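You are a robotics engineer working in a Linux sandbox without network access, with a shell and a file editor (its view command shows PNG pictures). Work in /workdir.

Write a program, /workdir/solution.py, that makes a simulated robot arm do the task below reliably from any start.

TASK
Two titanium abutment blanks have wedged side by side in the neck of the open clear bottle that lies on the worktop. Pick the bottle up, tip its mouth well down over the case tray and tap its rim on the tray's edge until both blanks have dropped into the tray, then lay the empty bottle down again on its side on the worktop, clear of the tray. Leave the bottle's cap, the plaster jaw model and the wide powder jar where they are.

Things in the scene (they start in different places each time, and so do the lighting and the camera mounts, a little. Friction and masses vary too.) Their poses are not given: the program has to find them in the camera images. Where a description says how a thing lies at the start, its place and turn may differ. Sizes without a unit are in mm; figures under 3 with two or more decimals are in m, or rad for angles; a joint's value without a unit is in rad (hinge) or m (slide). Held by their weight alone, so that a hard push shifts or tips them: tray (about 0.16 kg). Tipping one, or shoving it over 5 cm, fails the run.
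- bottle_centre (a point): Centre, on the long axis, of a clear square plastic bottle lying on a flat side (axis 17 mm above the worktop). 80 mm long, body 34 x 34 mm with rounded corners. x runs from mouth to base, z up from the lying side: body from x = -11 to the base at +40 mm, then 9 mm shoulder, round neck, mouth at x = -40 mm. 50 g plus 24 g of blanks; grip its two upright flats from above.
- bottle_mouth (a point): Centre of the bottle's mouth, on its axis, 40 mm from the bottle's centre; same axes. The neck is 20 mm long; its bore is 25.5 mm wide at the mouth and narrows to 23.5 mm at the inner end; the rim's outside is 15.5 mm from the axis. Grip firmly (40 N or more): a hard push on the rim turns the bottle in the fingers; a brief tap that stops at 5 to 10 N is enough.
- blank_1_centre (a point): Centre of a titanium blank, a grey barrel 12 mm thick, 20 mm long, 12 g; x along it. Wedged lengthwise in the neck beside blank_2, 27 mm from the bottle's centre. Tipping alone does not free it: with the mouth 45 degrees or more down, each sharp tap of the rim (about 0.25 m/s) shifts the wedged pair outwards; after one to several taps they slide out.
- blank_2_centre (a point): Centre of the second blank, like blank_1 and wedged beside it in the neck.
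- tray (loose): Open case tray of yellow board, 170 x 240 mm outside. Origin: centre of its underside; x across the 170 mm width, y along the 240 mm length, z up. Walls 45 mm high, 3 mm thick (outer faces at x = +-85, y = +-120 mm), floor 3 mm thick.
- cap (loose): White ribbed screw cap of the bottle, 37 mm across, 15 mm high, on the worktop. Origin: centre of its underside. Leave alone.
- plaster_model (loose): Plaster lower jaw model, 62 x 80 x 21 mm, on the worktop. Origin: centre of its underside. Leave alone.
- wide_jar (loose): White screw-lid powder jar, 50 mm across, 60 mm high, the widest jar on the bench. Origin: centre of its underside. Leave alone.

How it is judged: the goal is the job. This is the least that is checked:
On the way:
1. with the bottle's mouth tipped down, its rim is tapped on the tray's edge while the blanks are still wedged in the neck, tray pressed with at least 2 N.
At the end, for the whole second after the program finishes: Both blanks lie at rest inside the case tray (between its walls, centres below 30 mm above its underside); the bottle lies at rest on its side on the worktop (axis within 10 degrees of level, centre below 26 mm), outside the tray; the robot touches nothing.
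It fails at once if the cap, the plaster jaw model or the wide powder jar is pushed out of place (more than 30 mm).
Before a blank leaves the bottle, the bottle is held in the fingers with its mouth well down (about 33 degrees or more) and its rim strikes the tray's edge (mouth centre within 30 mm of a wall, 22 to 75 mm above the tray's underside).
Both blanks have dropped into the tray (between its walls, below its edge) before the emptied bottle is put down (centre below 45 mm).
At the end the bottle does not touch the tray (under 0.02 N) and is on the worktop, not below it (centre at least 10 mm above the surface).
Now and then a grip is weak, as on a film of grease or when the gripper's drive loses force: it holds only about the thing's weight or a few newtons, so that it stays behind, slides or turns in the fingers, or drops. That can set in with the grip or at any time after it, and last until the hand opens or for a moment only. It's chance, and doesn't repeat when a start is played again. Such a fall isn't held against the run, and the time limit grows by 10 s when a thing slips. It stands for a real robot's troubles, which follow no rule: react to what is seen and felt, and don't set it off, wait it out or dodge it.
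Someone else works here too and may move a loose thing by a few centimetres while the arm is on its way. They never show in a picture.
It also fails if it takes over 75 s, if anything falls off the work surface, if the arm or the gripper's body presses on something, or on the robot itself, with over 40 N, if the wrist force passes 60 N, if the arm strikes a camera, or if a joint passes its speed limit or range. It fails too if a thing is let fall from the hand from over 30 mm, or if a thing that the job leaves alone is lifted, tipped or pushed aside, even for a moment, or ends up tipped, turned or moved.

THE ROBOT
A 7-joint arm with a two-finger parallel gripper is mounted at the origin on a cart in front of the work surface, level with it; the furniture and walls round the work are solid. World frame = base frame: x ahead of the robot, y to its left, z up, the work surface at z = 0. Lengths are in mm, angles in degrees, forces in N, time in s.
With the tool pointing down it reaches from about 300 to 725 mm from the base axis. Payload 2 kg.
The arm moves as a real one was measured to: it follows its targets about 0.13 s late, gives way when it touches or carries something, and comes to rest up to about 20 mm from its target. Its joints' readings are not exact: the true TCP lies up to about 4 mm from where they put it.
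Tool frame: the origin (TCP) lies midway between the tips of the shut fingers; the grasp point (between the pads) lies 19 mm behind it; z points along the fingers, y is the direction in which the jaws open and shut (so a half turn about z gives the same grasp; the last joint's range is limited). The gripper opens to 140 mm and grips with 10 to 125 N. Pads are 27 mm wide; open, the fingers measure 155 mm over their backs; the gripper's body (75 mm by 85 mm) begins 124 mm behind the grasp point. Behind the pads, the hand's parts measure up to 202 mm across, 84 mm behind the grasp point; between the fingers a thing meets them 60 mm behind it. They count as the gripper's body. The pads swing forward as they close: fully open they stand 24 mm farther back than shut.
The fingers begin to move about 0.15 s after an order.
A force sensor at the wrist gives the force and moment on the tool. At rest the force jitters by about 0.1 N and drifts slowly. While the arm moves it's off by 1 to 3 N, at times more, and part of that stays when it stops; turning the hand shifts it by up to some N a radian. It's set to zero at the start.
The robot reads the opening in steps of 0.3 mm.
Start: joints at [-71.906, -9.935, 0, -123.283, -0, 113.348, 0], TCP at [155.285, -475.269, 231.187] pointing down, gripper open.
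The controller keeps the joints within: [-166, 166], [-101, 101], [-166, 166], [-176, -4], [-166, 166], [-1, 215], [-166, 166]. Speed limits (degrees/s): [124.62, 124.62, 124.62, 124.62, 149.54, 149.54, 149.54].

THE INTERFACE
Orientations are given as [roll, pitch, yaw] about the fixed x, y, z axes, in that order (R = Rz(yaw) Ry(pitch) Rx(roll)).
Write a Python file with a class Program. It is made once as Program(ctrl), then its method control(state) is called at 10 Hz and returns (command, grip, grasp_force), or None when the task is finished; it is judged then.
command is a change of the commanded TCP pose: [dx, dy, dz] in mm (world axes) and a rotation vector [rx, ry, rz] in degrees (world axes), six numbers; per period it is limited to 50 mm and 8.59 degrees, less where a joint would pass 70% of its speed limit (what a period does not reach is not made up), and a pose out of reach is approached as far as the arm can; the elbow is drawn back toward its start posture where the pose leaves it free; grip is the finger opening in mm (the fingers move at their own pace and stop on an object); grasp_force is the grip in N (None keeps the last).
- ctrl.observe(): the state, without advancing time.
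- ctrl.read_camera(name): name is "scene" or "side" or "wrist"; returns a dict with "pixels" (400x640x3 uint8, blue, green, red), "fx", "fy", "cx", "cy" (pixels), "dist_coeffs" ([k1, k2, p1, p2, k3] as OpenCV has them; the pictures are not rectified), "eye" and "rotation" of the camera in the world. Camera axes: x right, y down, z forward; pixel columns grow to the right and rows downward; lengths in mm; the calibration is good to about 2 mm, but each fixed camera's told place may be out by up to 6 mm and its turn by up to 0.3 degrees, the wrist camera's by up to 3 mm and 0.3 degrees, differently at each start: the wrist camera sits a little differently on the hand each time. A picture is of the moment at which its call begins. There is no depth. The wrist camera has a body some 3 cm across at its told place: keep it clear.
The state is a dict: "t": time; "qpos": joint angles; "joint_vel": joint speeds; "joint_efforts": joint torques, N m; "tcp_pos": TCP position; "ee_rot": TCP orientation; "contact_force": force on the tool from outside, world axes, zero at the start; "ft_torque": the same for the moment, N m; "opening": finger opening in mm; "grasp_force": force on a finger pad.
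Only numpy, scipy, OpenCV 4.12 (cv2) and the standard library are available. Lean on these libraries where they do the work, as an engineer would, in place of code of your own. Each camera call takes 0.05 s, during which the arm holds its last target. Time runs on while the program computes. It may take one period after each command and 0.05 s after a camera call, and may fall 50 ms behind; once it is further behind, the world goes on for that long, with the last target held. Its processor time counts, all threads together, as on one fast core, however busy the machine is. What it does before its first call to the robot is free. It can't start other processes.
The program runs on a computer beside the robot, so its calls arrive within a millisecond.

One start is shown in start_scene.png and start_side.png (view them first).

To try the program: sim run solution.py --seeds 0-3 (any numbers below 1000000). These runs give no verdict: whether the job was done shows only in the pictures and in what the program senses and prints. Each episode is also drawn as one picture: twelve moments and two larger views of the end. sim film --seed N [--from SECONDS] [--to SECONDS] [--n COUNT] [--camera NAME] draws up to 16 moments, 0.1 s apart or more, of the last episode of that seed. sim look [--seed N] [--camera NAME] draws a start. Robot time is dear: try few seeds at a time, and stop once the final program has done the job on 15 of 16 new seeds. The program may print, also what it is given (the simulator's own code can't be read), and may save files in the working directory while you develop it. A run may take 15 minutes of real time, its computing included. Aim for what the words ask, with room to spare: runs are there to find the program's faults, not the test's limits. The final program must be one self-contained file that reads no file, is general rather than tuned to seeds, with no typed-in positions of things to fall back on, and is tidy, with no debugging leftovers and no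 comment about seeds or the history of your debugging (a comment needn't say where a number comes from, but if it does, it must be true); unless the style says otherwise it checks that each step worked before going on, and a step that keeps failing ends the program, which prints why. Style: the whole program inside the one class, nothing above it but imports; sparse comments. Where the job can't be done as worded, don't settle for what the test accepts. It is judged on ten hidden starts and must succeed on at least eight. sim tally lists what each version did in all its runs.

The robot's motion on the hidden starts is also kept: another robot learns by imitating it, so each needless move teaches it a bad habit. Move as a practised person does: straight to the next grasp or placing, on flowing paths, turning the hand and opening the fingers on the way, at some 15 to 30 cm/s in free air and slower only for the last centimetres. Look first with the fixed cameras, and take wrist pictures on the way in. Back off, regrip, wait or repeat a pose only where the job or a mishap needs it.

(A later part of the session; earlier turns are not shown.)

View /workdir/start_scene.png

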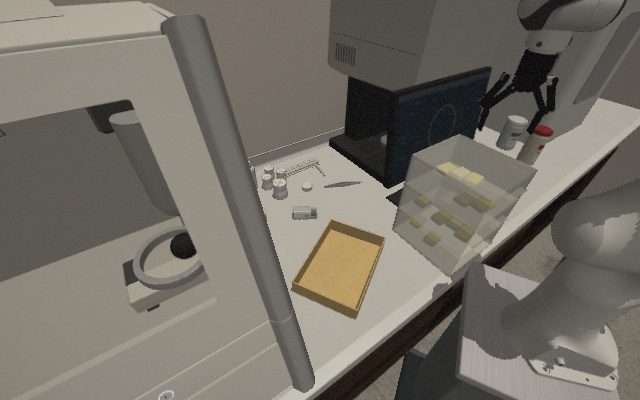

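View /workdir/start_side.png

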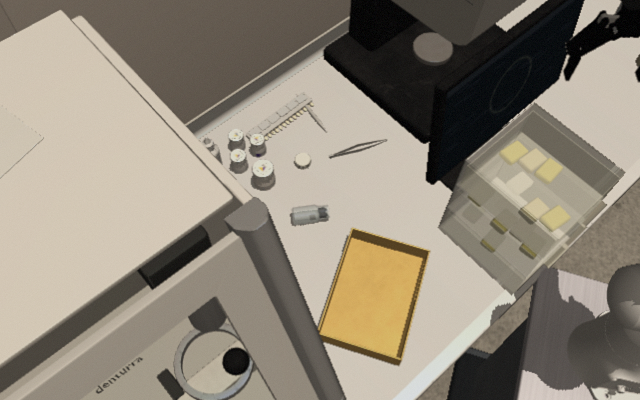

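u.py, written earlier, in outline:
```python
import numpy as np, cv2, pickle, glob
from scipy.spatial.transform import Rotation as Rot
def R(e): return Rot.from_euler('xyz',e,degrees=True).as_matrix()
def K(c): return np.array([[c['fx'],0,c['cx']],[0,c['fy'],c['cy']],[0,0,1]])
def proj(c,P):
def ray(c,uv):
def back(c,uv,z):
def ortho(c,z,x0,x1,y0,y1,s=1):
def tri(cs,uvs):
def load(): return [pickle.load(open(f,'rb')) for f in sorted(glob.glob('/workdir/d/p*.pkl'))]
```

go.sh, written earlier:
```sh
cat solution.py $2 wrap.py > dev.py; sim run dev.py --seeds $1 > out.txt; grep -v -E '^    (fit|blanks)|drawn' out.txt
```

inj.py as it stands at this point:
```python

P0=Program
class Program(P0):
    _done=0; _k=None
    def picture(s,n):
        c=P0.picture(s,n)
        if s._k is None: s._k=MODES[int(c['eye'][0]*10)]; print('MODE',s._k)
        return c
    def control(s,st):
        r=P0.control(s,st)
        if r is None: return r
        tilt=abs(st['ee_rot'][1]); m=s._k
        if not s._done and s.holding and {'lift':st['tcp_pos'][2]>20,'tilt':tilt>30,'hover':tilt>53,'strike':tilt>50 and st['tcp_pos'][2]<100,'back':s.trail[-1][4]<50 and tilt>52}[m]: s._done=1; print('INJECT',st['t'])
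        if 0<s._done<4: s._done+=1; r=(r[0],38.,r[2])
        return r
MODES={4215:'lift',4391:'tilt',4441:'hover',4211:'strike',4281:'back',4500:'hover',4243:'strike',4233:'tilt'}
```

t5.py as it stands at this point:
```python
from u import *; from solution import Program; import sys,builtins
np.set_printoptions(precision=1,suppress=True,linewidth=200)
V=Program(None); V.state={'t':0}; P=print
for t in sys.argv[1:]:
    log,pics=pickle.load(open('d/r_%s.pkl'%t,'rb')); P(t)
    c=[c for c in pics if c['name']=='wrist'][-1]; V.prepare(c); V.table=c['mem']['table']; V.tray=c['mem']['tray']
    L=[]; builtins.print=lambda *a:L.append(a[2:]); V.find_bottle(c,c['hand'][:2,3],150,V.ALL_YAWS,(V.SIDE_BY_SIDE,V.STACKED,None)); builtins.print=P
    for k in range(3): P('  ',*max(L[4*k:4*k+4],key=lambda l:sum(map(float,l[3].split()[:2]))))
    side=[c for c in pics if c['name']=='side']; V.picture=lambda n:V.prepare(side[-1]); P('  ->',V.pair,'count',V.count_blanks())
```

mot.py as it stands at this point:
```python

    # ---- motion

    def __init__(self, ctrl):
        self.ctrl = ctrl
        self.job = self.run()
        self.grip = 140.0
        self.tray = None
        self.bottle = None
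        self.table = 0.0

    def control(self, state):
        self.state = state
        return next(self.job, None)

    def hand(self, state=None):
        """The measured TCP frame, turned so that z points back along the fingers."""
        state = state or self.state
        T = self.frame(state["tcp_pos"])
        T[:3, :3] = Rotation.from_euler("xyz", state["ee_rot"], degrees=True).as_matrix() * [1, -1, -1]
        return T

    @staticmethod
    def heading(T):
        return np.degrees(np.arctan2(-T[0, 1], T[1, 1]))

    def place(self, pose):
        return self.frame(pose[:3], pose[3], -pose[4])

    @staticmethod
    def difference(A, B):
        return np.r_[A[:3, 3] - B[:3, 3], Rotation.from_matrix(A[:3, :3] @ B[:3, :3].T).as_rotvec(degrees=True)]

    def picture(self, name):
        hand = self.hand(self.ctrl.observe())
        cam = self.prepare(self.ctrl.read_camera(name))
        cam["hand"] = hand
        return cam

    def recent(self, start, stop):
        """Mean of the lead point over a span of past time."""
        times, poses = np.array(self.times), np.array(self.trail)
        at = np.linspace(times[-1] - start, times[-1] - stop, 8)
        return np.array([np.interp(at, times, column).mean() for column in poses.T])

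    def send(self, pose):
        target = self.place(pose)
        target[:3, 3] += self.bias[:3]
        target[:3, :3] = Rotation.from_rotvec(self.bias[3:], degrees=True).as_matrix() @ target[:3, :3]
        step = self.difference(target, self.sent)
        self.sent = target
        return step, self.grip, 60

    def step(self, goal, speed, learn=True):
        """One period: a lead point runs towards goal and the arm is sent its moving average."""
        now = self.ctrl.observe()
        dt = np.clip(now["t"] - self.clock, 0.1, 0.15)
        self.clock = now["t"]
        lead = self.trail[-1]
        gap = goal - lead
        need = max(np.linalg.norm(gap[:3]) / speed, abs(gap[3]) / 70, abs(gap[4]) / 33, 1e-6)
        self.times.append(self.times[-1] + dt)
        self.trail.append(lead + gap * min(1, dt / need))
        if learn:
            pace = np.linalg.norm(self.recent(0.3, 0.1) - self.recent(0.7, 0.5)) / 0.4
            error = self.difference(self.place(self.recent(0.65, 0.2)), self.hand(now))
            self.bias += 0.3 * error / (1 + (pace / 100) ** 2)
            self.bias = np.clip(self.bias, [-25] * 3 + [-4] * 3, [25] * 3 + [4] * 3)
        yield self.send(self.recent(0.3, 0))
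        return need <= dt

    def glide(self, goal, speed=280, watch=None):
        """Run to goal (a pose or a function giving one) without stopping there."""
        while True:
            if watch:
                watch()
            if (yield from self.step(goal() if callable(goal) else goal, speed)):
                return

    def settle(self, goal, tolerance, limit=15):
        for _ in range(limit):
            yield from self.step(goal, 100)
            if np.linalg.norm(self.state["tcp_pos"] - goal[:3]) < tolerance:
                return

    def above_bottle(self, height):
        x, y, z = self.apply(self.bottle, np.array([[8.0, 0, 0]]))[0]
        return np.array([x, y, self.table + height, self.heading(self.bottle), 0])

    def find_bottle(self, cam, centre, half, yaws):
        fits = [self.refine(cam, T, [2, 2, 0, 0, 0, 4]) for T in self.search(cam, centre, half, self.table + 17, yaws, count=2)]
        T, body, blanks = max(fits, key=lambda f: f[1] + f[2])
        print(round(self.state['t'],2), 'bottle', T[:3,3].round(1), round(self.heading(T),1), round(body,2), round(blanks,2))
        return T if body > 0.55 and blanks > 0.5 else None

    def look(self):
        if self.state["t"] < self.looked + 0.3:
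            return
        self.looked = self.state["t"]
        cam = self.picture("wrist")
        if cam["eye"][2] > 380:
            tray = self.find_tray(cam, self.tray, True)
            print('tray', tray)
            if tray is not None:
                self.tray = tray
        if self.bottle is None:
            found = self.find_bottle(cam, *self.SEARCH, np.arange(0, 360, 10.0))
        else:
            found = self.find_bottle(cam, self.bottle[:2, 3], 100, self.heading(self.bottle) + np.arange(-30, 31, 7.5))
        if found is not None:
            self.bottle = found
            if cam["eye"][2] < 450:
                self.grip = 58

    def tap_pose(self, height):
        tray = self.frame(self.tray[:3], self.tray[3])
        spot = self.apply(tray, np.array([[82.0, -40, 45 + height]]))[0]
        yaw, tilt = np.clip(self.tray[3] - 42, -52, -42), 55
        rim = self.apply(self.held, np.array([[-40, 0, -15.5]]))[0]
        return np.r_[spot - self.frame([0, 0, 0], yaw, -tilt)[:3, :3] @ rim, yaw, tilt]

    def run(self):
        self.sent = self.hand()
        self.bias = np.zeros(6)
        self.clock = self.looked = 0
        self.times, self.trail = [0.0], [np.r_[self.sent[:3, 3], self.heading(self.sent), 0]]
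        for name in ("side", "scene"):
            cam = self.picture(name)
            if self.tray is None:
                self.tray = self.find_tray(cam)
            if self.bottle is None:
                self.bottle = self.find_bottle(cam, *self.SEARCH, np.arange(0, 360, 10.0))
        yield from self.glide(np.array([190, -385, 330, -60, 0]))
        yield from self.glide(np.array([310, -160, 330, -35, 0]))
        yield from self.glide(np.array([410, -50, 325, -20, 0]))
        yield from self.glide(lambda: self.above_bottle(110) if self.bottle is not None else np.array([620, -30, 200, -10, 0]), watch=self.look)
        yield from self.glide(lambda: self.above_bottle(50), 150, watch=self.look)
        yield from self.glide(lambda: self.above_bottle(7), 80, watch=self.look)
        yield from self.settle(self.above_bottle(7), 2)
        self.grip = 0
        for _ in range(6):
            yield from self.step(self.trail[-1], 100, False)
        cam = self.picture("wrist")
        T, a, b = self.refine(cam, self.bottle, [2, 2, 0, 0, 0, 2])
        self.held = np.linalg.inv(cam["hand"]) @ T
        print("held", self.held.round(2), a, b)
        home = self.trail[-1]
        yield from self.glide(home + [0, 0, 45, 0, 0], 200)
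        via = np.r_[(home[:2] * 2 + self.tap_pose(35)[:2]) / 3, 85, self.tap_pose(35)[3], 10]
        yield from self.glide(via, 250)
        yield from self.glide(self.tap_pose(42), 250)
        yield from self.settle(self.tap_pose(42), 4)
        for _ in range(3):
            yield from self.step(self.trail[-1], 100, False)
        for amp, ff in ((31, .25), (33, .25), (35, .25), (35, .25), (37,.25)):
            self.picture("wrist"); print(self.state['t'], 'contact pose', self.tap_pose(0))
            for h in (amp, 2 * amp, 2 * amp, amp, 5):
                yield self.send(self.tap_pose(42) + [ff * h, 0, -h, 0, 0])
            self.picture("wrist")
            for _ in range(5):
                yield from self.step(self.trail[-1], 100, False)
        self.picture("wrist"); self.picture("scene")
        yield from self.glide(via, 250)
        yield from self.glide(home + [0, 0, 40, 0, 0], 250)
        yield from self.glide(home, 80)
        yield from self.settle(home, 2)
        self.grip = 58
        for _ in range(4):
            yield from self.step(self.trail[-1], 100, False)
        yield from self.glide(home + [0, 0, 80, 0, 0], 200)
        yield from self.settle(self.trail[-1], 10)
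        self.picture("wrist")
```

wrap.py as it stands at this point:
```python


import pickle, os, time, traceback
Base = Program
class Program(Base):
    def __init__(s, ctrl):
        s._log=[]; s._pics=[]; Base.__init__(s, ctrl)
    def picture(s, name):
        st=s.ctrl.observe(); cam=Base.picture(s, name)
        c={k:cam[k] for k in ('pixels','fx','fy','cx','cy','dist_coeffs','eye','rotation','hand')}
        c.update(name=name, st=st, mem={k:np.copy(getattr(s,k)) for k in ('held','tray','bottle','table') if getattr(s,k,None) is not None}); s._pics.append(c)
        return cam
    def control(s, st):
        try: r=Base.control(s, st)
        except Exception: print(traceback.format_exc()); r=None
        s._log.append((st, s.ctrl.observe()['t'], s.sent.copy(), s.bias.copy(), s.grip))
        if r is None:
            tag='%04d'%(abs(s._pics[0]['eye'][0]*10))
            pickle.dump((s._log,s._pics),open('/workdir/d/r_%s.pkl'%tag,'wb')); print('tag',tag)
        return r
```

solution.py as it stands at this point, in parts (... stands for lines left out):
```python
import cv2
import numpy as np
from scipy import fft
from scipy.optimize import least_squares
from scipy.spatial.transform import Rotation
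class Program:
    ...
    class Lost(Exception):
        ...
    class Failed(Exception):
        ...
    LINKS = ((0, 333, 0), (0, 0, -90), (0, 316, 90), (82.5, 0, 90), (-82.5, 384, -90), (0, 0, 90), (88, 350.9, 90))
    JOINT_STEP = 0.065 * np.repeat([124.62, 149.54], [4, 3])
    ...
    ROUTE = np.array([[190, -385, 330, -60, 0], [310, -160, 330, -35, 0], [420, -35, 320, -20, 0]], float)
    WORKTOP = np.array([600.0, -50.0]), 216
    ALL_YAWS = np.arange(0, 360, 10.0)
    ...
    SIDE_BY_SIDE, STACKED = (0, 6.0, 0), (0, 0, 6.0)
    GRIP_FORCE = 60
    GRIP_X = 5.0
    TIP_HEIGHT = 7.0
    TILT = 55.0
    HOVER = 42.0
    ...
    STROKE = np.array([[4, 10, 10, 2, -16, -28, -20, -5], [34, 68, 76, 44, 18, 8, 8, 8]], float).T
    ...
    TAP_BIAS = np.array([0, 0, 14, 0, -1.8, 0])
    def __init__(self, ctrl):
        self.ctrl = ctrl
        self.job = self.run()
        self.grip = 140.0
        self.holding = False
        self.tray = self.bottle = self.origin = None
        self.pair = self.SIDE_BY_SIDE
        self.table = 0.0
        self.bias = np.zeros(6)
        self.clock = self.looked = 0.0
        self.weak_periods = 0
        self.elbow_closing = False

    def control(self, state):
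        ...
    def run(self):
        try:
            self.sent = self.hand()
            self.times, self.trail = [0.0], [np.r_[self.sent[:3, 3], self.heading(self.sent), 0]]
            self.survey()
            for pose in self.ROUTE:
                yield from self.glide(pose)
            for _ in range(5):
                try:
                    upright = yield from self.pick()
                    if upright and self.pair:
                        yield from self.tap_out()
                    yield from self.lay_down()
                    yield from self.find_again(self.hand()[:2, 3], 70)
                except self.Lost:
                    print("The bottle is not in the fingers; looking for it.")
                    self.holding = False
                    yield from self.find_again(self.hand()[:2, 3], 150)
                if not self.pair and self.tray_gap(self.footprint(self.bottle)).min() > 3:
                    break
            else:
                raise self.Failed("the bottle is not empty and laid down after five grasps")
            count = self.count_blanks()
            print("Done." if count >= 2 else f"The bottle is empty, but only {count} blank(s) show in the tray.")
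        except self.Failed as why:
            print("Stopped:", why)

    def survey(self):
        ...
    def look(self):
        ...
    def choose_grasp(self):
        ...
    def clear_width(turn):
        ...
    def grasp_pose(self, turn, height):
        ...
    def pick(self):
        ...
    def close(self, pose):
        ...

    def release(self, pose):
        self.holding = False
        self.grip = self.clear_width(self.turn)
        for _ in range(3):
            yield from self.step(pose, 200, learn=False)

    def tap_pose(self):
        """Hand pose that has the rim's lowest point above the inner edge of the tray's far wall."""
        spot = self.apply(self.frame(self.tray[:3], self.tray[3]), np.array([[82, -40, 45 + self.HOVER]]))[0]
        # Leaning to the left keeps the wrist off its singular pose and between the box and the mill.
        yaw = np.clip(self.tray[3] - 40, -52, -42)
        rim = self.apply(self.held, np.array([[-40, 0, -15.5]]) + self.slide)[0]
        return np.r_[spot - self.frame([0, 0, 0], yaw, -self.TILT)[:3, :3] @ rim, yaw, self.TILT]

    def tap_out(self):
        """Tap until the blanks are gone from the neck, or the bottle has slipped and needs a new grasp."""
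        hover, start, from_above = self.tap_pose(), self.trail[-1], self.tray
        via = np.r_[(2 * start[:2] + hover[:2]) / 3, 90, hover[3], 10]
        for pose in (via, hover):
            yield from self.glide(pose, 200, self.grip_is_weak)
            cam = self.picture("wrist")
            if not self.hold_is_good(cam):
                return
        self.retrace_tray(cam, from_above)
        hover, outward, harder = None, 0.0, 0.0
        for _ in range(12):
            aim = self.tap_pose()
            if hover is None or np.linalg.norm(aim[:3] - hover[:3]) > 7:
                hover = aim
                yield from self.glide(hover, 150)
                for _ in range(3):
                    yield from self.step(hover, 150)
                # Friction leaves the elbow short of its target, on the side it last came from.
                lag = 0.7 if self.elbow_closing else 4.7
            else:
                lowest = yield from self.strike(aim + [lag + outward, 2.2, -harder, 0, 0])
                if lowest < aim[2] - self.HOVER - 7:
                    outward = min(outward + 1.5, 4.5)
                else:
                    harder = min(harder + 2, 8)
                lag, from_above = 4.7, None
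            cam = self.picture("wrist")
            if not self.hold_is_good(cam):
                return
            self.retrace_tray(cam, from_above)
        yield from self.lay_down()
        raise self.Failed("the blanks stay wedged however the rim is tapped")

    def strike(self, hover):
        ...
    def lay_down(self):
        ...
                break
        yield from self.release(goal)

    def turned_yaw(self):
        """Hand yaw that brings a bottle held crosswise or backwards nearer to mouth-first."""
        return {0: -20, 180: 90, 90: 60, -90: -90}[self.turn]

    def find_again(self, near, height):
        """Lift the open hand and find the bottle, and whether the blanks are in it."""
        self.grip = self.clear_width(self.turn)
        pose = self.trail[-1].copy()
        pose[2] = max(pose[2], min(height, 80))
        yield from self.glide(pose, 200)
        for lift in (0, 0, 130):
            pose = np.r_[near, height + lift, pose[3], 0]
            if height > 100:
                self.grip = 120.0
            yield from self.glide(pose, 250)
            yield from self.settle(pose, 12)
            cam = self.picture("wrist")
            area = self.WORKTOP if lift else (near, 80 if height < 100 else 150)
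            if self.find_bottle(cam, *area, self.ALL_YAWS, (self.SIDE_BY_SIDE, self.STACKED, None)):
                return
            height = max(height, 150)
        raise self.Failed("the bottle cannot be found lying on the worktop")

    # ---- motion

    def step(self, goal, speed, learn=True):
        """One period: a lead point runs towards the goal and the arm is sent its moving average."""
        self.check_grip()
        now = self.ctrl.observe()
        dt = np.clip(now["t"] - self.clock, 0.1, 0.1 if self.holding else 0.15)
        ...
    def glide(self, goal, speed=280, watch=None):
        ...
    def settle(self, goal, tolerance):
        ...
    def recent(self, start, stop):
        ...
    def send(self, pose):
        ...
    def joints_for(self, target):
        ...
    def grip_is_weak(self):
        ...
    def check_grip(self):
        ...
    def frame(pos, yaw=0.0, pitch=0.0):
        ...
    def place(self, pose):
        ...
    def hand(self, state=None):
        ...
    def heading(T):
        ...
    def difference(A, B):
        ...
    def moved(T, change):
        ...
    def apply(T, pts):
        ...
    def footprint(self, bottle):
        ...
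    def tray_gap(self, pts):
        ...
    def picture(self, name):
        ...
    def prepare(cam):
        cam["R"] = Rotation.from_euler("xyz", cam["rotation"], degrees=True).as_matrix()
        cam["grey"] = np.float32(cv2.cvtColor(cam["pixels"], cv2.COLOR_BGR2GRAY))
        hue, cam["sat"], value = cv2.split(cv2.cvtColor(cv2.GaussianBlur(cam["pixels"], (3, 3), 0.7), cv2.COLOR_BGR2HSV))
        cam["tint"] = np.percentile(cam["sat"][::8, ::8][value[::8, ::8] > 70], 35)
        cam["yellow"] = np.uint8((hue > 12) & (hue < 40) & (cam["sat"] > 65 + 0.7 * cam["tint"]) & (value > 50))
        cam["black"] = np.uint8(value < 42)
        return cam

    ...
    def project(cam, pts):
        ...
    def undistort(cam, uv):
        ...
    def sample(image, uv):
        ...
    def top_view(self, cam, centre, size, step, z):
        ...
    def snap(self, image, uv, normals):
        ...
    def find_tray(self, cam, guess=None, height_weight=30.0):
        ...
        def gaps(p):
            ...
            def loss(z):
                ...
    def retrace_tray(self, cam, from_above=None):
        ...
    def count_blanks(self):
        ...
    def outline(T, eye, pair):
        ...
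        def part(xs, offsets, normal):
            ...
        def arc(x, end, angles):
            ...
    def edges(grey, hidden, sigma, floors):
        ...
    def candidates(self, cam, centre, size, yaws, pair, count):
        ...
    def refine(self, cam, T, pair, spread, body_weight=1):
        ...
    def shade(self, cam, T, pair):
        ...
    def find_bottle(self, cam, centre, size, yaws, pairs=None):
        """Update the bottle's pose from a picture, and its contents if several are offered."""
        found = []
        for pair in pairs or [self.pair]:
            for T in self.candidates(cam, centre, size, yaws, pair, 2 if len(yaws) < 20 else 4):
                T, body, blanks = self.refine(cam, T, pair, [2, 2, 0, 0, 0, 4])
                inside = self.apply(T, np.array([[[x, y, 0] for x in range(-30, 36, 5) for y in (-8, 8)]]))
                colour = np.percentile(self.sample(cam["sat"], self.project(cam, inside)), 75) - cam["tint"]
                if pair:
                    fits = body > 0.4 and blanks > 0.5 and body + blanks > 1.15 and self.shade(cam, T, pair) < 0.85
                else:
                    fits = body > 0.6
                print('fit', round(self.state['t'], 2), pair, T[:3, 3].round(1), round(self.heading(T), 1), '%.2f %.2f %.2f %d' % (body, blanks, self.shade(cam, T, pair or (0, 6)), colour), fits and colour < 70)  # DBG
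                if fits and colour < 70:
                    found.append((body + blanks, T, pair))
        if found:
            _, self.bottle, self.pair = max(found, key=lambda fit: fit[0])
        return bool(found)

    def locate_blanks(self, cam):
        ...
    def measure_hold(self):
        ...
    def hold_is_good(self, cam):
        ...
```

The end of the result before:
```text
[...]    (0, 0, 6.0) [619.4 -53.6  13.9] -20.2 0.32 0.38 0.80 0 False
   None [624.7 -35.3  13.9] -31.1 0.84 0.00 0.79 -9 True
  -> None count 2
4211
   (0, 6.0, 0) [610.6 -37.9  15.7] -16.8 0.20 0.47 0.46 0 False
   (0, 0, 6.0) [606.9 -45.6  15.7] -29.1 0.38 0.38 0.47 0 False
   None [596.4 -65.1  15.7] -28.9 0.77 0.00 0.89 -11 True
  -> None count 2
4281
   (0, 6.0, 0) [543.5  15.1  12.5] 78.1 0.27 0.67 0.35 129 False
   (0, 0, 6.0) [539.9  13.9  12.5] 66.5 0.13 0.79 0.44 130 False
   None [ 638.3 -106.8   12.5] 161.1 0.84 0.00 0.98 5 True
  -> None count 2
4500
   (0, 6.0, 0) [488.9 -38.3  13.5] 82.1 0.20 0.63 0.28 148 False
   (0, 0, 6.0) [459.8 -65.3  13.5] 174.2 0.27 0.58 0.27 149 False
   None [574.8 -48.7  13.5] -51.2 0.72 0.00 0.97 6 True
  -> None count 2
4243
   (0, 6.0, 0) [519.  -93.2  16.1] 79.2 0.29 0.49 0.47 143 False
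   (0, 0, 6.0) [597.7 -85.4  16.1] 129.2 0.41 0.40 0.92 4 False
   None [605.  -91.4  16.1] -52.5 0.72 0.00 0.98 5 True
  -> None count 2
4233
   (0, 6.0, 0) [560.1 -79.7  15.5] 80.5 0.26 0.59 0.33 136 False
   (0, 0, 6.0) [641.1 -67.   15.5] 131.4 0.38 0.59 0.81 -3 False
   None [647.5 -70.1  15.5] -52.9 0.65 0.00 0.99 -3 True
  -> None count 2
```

```bash
cd /workdir; python3 -c "
from u import *
log,pics=pickle.load(open('d/roll.pkl','rb')); c=[c for c in pics if c['name']=='wrist'][-1]
cv2.imwrite('a.png',cv2.resize(c['pixels'][170:310,270:410],None,fx=6,fy=6,interpolation=cv2.INTER_CUBIC))"; sim film --seed 0 --from 5.8 --to 8.8 --n 12 --camera wrist
```

View /workdir/a.png

View /workdir/pics/part_2_0.png

```text
picture: /workdir/pics/part_2_0.png
```

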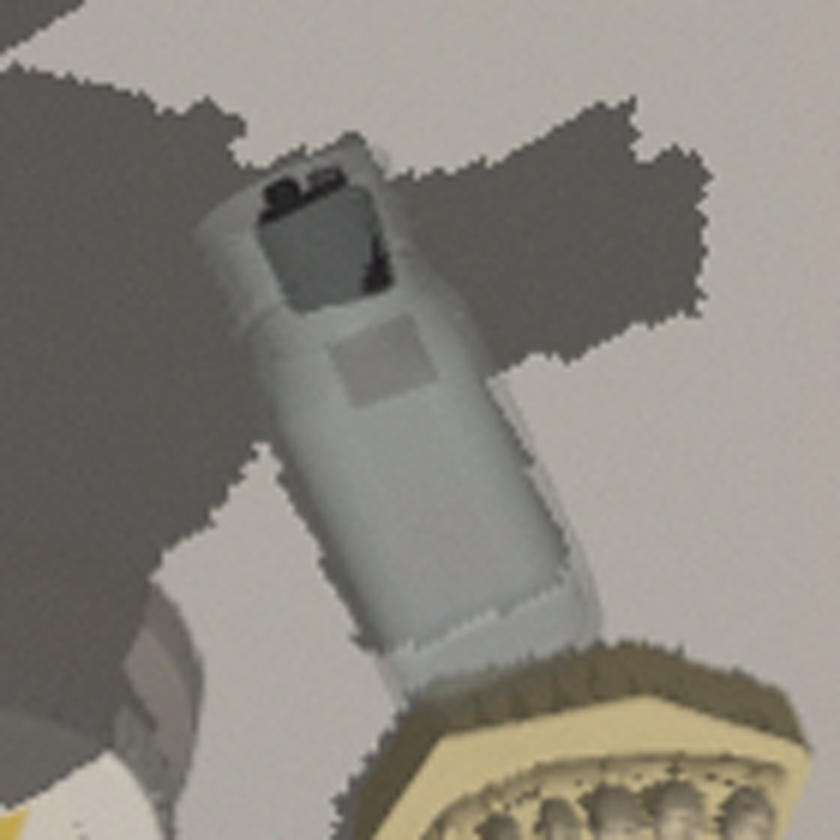

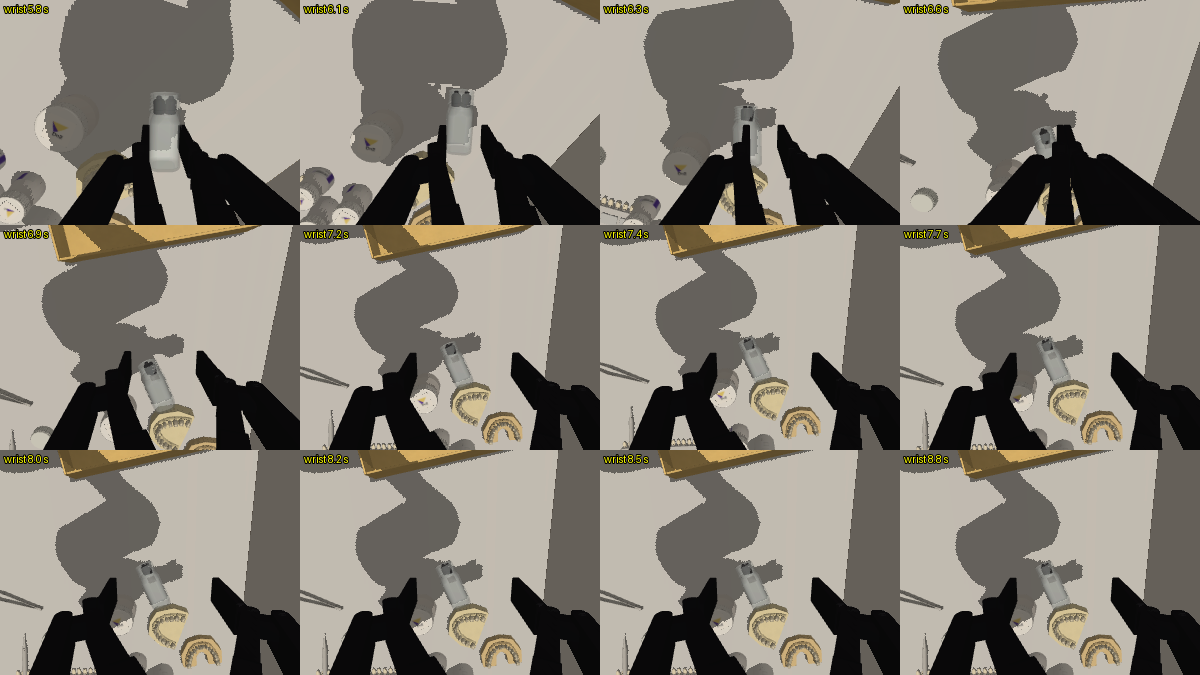

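```bash
cd /workdir; python3 - <<'E'
s=open('solution.py').read()
def rep(a,b,n=1):
    global s
    assert s.count(a)==n,(s.count(a),a); s=s.replace(a,b)
rep("""cam["black"] = np.uint8(value < 42)""","""cam["black"] = cv2.morphologyEx(np.uint8(value < 42), cv2.MORPH_OPEN, np.ones((7, 7)))""")
rep("fits = body > 0.6","fits = body > 0.55")
a=s.index("    def find_again("); b=s.index("    # ---- motion")
s=s[:a]+'''    def find_again(self, fell):
        """Lift the open hand, count the blanks in the tray and find the bottle at rest."""
        self.holding = False
        self.grip = self.clear_width(self.turn)
        pose = self.trail[-1].copy()
        near = self.state["tcp_pos"][:2]
        pose[2] = max(pose[2], 70)
        yield from self.glide(pose, 200)
        views = [(70, near, 80)] * (not fell) + [(150, near, 150)] * 5 + [(280, *self.WORKTOP)] * 2
        last = None
        for height, *area in views:
            pose = np.r_[near, height, pose[3], 0]
            if height > 100:
                self.grip = 120.0
            yield from self.glide(pose, 250)
            yield from self.settle(pose, 12)
            self.count = self.count_blanks()
            pairs = [None] if self.count >= 2 else [self.SIDE_BY_SIDE, self.STACKED, None]
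            if self.find_bottle(self.picture("wrist"), *area, self.ALL_YAWS, pairs):
                if height < 100 or last and last[0] == self.pair and np.linalg.norm(last[1] - self.bottle[:3, 3]) < 3:
                    return
                last = self.pair, self.bottle[:3, 3]
        raise self.Failed("the bottle cannot be found lying at rest")

'''+s[b:]
rep("self.find_again(self.hand()[:2, 3], 70)","self.find_again(fell=False)")
rep("""                    self.holding = False
                    yield from self.find_again(self.hand()[:2, 3], 150)""","""                    yield from self.find_again(fell=True)""")
rep("""            count = self.count_blanks()
            print("Done." if count >= 2 else f"The bottle is empty, but only {count} blank(s) show in the tray.")
""","""            if self.count < 2:
                raise self.Failed(f"the bottle is empty, but only {self.count} of the blanks can be seen in the tray")
            print("Done: both blanks are in the tray and the empty bottle lies beside it.")
""")
open('solution.py','w').write(s)
E
python3 t5.py 4215 | head -5
sed -i "s/^MODES=.*/MODES={4215:'lift',4391:'early',4500:'early',4243:'lift'}/; s/'tilt':tilt>30/'early':tilt>6,'tilt':tilt>30/" inj.py
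sed -i "s/RUNS//" go.sh; (sh go.sh 0-1 inj.py; cp out.txt o1.txt; sh go.sh 5-6 inj.py)| grep -v -E 'drawn'
```

```text
4215
   (0, 6.0, 0) [723.8 -65.5  14.9] -13.5 0.57 0.49 0.65 -10 False
   (0, 0, 6.0) [720.9 -68.   14.9] -8.5 0.48 0.58 0.68 -10 False
   None [725.3 -68.7  14.9] -7.0 0.71 0.00 0.65 -10 True
  -> None count 0
seed 0: ran (17.77 s, 0.47 s of it while the program computed)
  peaks (forces smoothed over 0.04 s; joint_speed as a share of its limit): {'wrist_N': 6.31, 'joint_speed': 0.55}
  printed:
    MODE lift
    held [-6.   1.1  6.4] [-0.05500316 -0.1387185  -2.06666183]
    INJECT 5.8083
    The bottle is not in the fingers; looking for it.
    held [-10.1   1.3   7.7] [ 0.89790381  0.48723653 -5.77471635]
    moved [ 1.4 -0.3 -5.8]
    Stopped: the bottle is empty, but only 0 of the blanks can be seen in the tray
    tag 4215
seed 1: ran (10.31 s, 0.36 s of it while the program computed)
  peaks (forces smoothed over 0.04 s; joint_speed as a share of its limit): {'wrist_N': 5.94, 'joint_speed': 0.57}
  printed:
    MODE early
    held [-7.4 -0.9  6.8] [ 0.034264   -0.17048045 -1.49526209]
    moved [ 0.   0.  -0.3]
    INJECT 6.5667
    The bottle is not in the fingers; looking for it.
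    Stopped: the bottle is empty, but only 0 of the blanks can be seen in the tray
    tag 4391
2 run
seed 5: ran (9.67 s, 0.28 s of it while the program computed)
  peaks (forces smoothed over 0.04 s; joint_speed as a share of its limit): {'wrist_N': 6.33, 'joint_speed': 0.54}
  printed:
    MODE early
    held [-5.5  0.5  6.7] [-0.32308364 -0.02728145 -1.76898021]
    moved [ 0.   0.1 -0.1]
    INJECT 5.9083
    The bottle is not in the fingers; looking for it.
    Stopped: the bottle is empty, but only 0 of the blanks can be seen in the tray
    tag 4500
seed 6: ran (9.06 s, 0.21 s of it while the program computed)
  peaks (forces smoothed over 0.04 s; joint_speed as a share of its limit): {'wrist_N': 6.19, 'joint_speed': 0.46}
  printed:
    MODE lift
    held [-5.8  0.9  6.7] [-0.25956763 -0.02759382 -2.13767406]
    INJECT 5.6
    The bottle is not in the fingers; looking for it.
    Stopped: the bottle is empty, but only 0 of the blanks can be seen in the tray
    tag 4243
2 run
```

```bash
cd /workdir; cat > mont.py <<'E'
from u import *; import sys
ims=[]
for a in sys.argv[1:]:
    t,x=a.split(':'); log,pics=pickle.load(open('d/r_%s.pkl'%t,'rb'))
    c=min([c for c in pics if c['name']=='wrist'],key=lambda c:abs(c['st']['t']-float(x))); ims.append(cv2.putText(c['pixels'].copy(),'%s %.2f'%(t,c['st']['t']),(5,20),0,.7,(0,0,255),2))
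while len(ims)%3: ims.append(ims[0]*0)
cv2.imwrite('a.png',np.vstack([np.hstack(ims[i:i+3]) for i in range(0,len(ims),3)]))
E
python3 mont.py 4215:8.5 4215:11 4215:12 4215:13 4215:20 4391:20 4500:20 4243:20; cat o1.txt out.txt | grep -E '^seed|True|blanks ' | awk '$2>6 || /seed/'
```

View /workdir/a.png

```text
seed 0: ran (17.77 s, 0.47 s of it while the program computed)
    blanks 6.31 [0.43 0.52]
    fit 7.46 (0, 0, 6.0) [723.4 -70.5  14.9] -6.8 0.61 0.84 0.68 -11 True
    fit 7.46 None [725.1 -71.   14.9] -5.4 0.71 0.00 0.64 -10 True
    fit 7.46 None [726.5 -69.5  14.9] 172.0 0.55 0.00 1.00 -11 True
    fit 8.01 (0, 0, 6.0) [723.5 -70.1  14.9] -6.1 0.61 0.81 0.68 -11 True
    fit 8.01 None [725.5 -70.5  14.9] -7.1 0.70 0.00 0.65 -11 True
    fit 8.01 None [726.3 -70.1  14.9] 176.0 0.56 0.00 1.00 -11 True
    fit 8.01 (0, 0, 6.0) [723.6 -70.   14.9] -6.1 0.63 0.79 0.68 -10 True
    fit 8.42 (0, 0, 6.0) [723.6 -70.   14.9] -6.1 0.62 0.79 0.67 -10 True
    fit 8.77 (0, 0, 6.0) [722.4 -69.6  14.9] -7.0 0.70 0.86 0.70 -11 True
    fit 9.12 (0, 0, 6.0) [722.7 -68.3  14.9] -7.5 0.49 0.79 0.69 -10 True
    blanks 10.27 [0.8  0.68]
    blanks 11.32 [0.59 0.67]
    blanks 12.67 [0.05 1.12]
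    fit 16.22 None [ 6.156e+02 -4.000e-01  1.490e+01] 128.7 0.70 0.00 0.88 -10 True
    fit 16.22 None [ 6.149e+02 -4.000e-01  1.490e+01] -51.6 0.73 0.00 0.95 -11 True
    Stopped: the bottle is empty, but only 0 of the blanks can be seen in the tray
seed 1: ran (10.31 s, 0.36 s of it while the program computed)
    blanks 6.42 [0.89 0.62]
    blanks 7.07 [0.06 0.97]
    fit 8.32 None [630.9 -29.5  14.7] 118.3 0.71 0.00 0.90 -8 True
    fit 8.32 None [627.1 -30.   14.7] -64.1 0.75 0.00 0.85 -9 True
    fit 8.32 None [631.1 -38.2  14.7] -64.2 0.77 0.00 0.83 -10 True
    fit 8.78 None [627.4 -29.7  14.7] -64.6 0.73 0.00 0.89 -10 True
    fit 8.78 None [631.  -29.3  14.7] 118.1 0.68 0.00 0.90 -9 True
    fit 8.78 None [631.5 -37.9  14.7] -65.0 0.77 0.00 0.88 -11 True
    Stopped: the bottle is empty, but only 0 of the blanks can be seen in the tray
seed 0 drawn, picture: /workdir/pics/film_37_0.png
seed 1 drawn, picture: /workdir/pics/film_37_1.png
seed 5: ran (9.67 s, 0.28 s of it while the program computed)
    blanks 6.41 [0.48 1.01]
    fit 7.66 None [606.9 -86.7  14. ] -48.2 0.81 0.00 1.01 9 True
    fit 7.66 None [607.6 -88.   14. ] 129.3 0.75 0.00 1.00 10 True
    fit 7.66 None [597.6 -76.2  14. ] -47.4 0.60 0.00 0.89 15 True
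    fit 8.12 None [606.6 -86.5  14. ] -48.6 0.77 0.00 1.00 7 True
    fit 8.12 None [606.3 -88.6  14. ] 129.9 0.73 0.00 1.00 8 True
    fit 8.12 None [595.9 -73.8  14. ] -48.5 0.62 0.00 0.86 12 True
    fit 8.12 None [595.5 -75.6  14. ] 130.4 0.55 0.00 0.90 15 True
    Stopped: the bottle is empty, but only 0 of the blanks can be seen in the tray
seed 6: ran (9.06 s, 0.21 s of it while the program computed)
    blanks 6.1 [0.07 0.75]
    fit 7.05 None [ 680.8 -140.    16.5] 27.8 0.67 0.00 0.58 5 True
    fit 7.05 None [ 683.8 -144.4   16.5] -158.6 0.61 0.00 0.95 5 True
    fit 7.48 None [ 681.2 -140.5   16.5] 25.6 0.68 0.00 0.56 5 True
    fit 7.48 None [ 685.6 -144.    16.5] -159.0 0.63 0.00 0.93 5 True
    Stopped: the bottle is empty, but only 0 of the blanks can be seen in the tray
seed 5 drawn, picture: /workdir/pics/film_39_5.png
seed 6 drawn, picture: /workdir/pics/film_39_6.png
```

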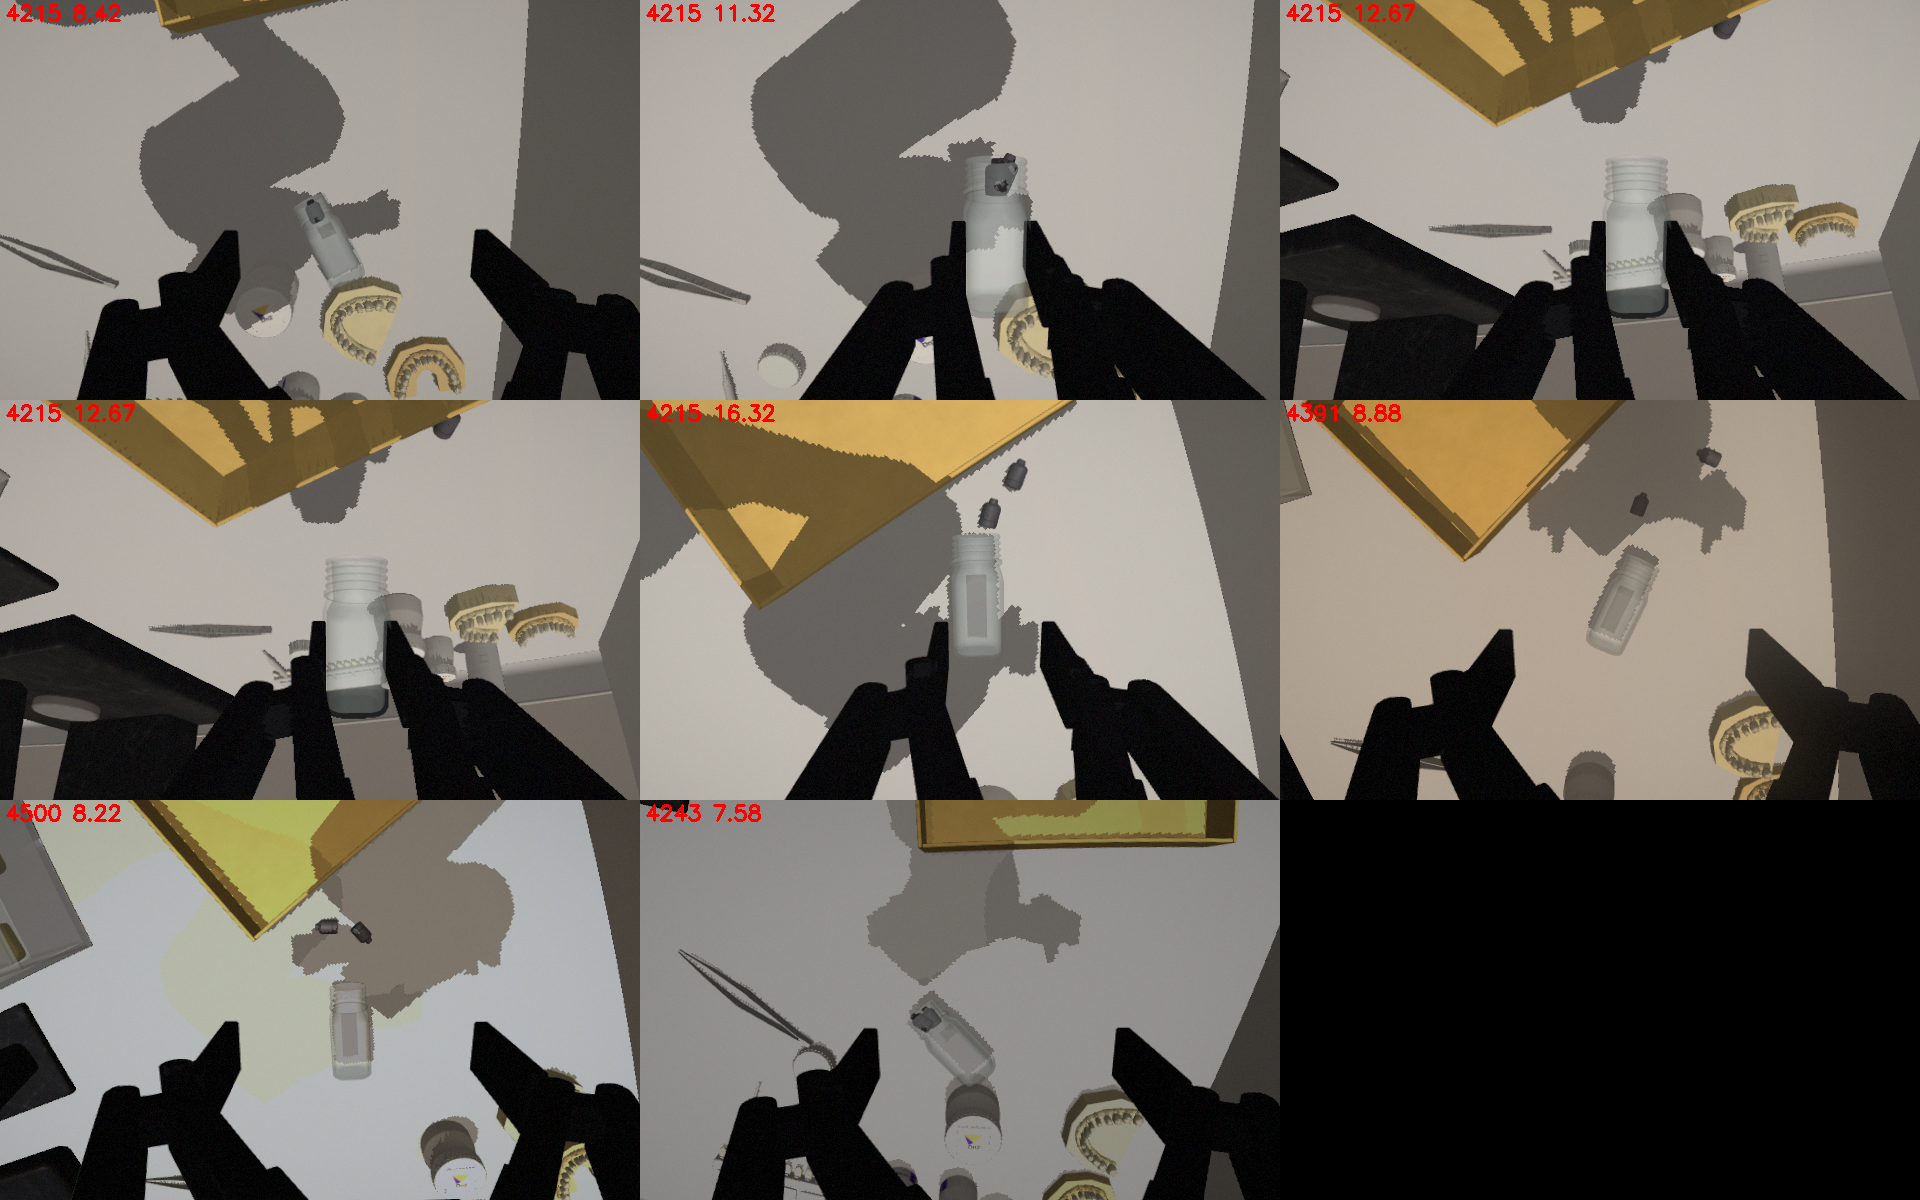

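```bash
cd /workdir; python3 - <<'E'
s=open('solution.py').read()
def rep(a,b,n=1):
    global s
    assert s.count(a)==n,(s.count(a),a); s=s.replace(a,b)
rep("def tap_pose(self):","def tap_pose(self, tilt=TILT, inside=0.0):")
rep("[[82, -40","[[82 - inside, -40")
rep("yaw, -self.TILT)[:3, :3] @ rim, yaw, self.TILT]","yaw, -tilt)[:3, :3] @ rim, yaw, tilt]")
rep("""        hover, start, from_above = self.tap_pose(), self.trail[-1], self.tray
        via = np.r_[(2 * start[:2] + hover[:2]) / 3, 90, hover[3], 10]
        for pose in (via, hover):
            yield from self.glide(pose, 200, self.grip_is_weak)
""","""        from_above = self.tray
        for pose in (self.tap_pose(14, inside=15), self.tap_pose()):
            yield from self.glide(pose, 220, self.grip_is_weak)
""")
open('solution.py','w').write(s)
s=open('wrap.py').read()
s=s.replace("        if r is None:\n","""        if r is None:
            w=[(round(l[0]['t'],1),round(l[0]['grasp_force']),round(l[0]['opening'],1)) for a,l in zip(s._log,s._log[1:]) if l[4]==0 and a[4]==0 and l[0]['opening']<36 and l[0]['grasp_force']<50]
            if w: print('WEAK',w)
""")
open('wrap.py','w').write(s)
E
sh go.sh 10-21 | grep -v -E 'held|printed' | awk '!/moved \[/ || /[ \[-][2-9]\./'
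```

```text
seed 10: ran (9.91 s, 0.06 s of it while the program computed)
  peaks (forces smoothed over 0.04 s; joint_speed as a share of its limit): {'wrist_N': 12.13, 'joint_speed': 0.59}
    Done: both blanks are in the tray and the empty bottle lies beside it.
    WEAK [(5.5, 21, 33.0), (5.6, 20, 33.0)]
    tag 4361
seed 11: ran (14.86 s, 0.06 s of it while the program computed)
  peaks (forces smoothed over 0.04 s; joint_speed as a share of its limit): {'wrist_N': 11.64, 'joint_speed': 0.65}
    moved [-1.1 -0.3 -2.4]
    moved [-0.9 -0.3 -2.8]
    moved [-0.9 -0.3 -3. ]
    TAP 9.11 True 1.9/12.7/-0 3.3/-0.3/5 5.6/1.6/-2 2.0/10.2/-1 -3.4/25.4/0 -5.6/39.5/0 [515.3 -50.4  -3.3   5.9]
    Done: both blanks are in the tray and the empty bottle lies beside it.
    WEAK [(5.8, 6, 33.8), (5.9, 1, 33.8)]
    tag 4267
seed 12: ran (13.67 s, 0.07 s of it while the program computed)
  peaks (forces smoothed over 0.04 s; joint_speed as a share of its limit): {'wrist_N': 11.12, 'joint_speed': 0.49}
    TAP 8.82 True -0.1/17.3/-1 1.9/-1.1/10 4.5/0.5/-2 -1.5/8.6/-2 -7.4/24.2/-1 -7.8/39.3/1 [462.7  38.2  -3.2 -14.8]
    Done: both blanks are in the tray and the empty bottle lies beside it.
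    tag 4444
seed 13: ran (13.49 s, 0.14 s of it while the program computed)
  peaks (forces smoothed over 0.04 s; joint_speed as a share of its limit): {'wrist_N': 11.25, 'joint_speed': 0.52}; upsets: ['tray was moved 32 mm at 2.9 s']
    TAP 8.53 True -0.6/16.1/-2 0.9/-2.2/7 4.0/-0.3/-4 -1.0/8.3/-4 -6.4/24.0/-1 -7.1/39.1/-1 [472.6  10.6  -1.9 -12.3]
    Stopped: the bottle is empty, but only 1 of the blanks can be seen in the tray
    tag 4486
seed 14: ran (15.06 s, 0.06 s of it while the program computed)
  peaks (forces smoothed over 0.04 s; joint_speed as a share of its limit): {'wrist_N': 11.32, 'joint_speed': 0.61}
    TAP 8.71 True 2.0/20.7/-1 -0.7/-1.2/10 3.0/-0.3/-1 -3.1/5.4/-2 -8.0/20.4/-1 -7.5/36.7/1 [434.9   3.5  -2.2   1.8]
    Done: both blanks are in the tray and the empty bottle lies beside it.
    tag 4543
seed 15: ran (14.73 s, 0.13 s of it while the program computed)
  peaks (forces smoothed over 0.04 s; joint_speed as a share of its limit): {'wrist_N': 10.24, 'joint_speed': 0.55}
    TAP 9.08 True 1.7/19.9/-2 1.1/-0.8/8 4.2/0.4/-3 -2.2/7.1/-2 -7.5/22.4/-1 -7.5/38.2/-1 [444.1  -1.7  -5.1 -18.6]
    Done: both blanks are in the tray and the empty bottle lies beside it.
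    tag 4540
seed 16: ran (14.35 s, 0.05 s of it while the program computed)
  peaks (forces smoothed over 0.04 s; joint_speed as a share of its limit): {'wrist_N': 11.14, 'joint_speed': 0.66}; upsets: ['tray was moved 20 mm at 2.9 s']
    TAP 9.5 True -1.3/13.7/1 1.9/-1.6/11 5.5/1.2/-1 3.0/11.2/-0 -2.5/26.3/1 -5.0/39.6/2 [542.4  29.1  -0.6  -9.9]
    Done: both blanks are in the tray and the empty bottle lies beside it.
    tag 4551
seed 17: ran (13.6 s)
  peaks (forces smoothed over 0.04 s; joint_speed as a share of its limit): {'wrist_N': 13.48, 'joint_speed': 0.66}
    TAP 8.75 True -1.2/15.9/-2 1.6/-0.9/6 4.5/0.9/-4 -0.5/9.3/-2 -6.1/24.9/-0 -7.0/39.6/0 [477.6  25.5  -3.1  -9.5]
    Done: both blanks are in the tray and the empty bottle lies beside it.
    tag 4315
seed 18: ran (15.38 s, 0.08 s of it while the program computed)
  peaks (forces smoothed over 0.04 s; joint_speed as a share of its limit): {'wrist_N': 10.33, 'joint_speed': 0.66}; upsets: ['tray was moved 35 mm at 6.1 s']
    TAP 9.13 False 0.8/14.2/-1 6.3/-1.7/2 8.8/-1.0/-4 4.2/8.2/-2 -1.9/24.0/-0 -3.7/38.7/0 [515.   75.3  -1.1 -17.7]
    Done: both blanks are in the tray and the empty bottle lies beside it.
    tag 4265
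seed 19: ran (15.67 s, 0.07 s of it while the program computed)
  peaks (forces smoothed over 0.04 s; joint_speed as a share of its limit): {'wrist_N': 10.24, 'joint_speed': 0.65}
    TAP 9.02 True 1.1/18.4/-2 -1.2/-4.1/8 -1.0/-7.4/-3 -4.2/2.9/-2 -7.3/21.3/-2 -6.7/38.7/0 [451.7  -1.4  -3.5 -18.5]
    Done: both blanks are in the tray and the empty bottle lies beside it.
    tag 4292
seed 20: ran (14.73 s, 0.18 s of it while the program computed)
  peaks (forces smoothed over 0.04 s; joint_speed as a share of its limit): {'wrist_N': 7.72, 'joint_speed': 0.66}; upsets: ['tray was moved 26 mm at 2.9 s']
    TAP 9.38 True 1.2/17.0/-2 -3.3/-6.7/-6 -4.1/-11.7/-6 -5.3/-0.2/-5 -6.8/20.0/-3 -6.0/38.1/-1 [464.5  -3.   -2.2  -4.8]
    Done: both blanks are in the tray and the empty bottle lies beside it.
    tag 4398
seed 21: ran (15.05 s, 0.05 s of it while the program computed)
  peaks (forces smoothed over 0.04 s; joint_speed as a share of its limit): {'wrist_N': 10.63, 'joint_speed': 0.52}
    TAP 8.7 True 1.5/19.3/-1 1.2/-1.8/8 3.8/-0.3/-1 -3.0/7.3/-1 -8.9/23.1/-0 -8.7/38.9/-0 [437.3  47.4  -2.8 -17.2]
    Done: both blanks are in the tray and the empty bottle lies beside it.
    tag 4399
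12 run
```

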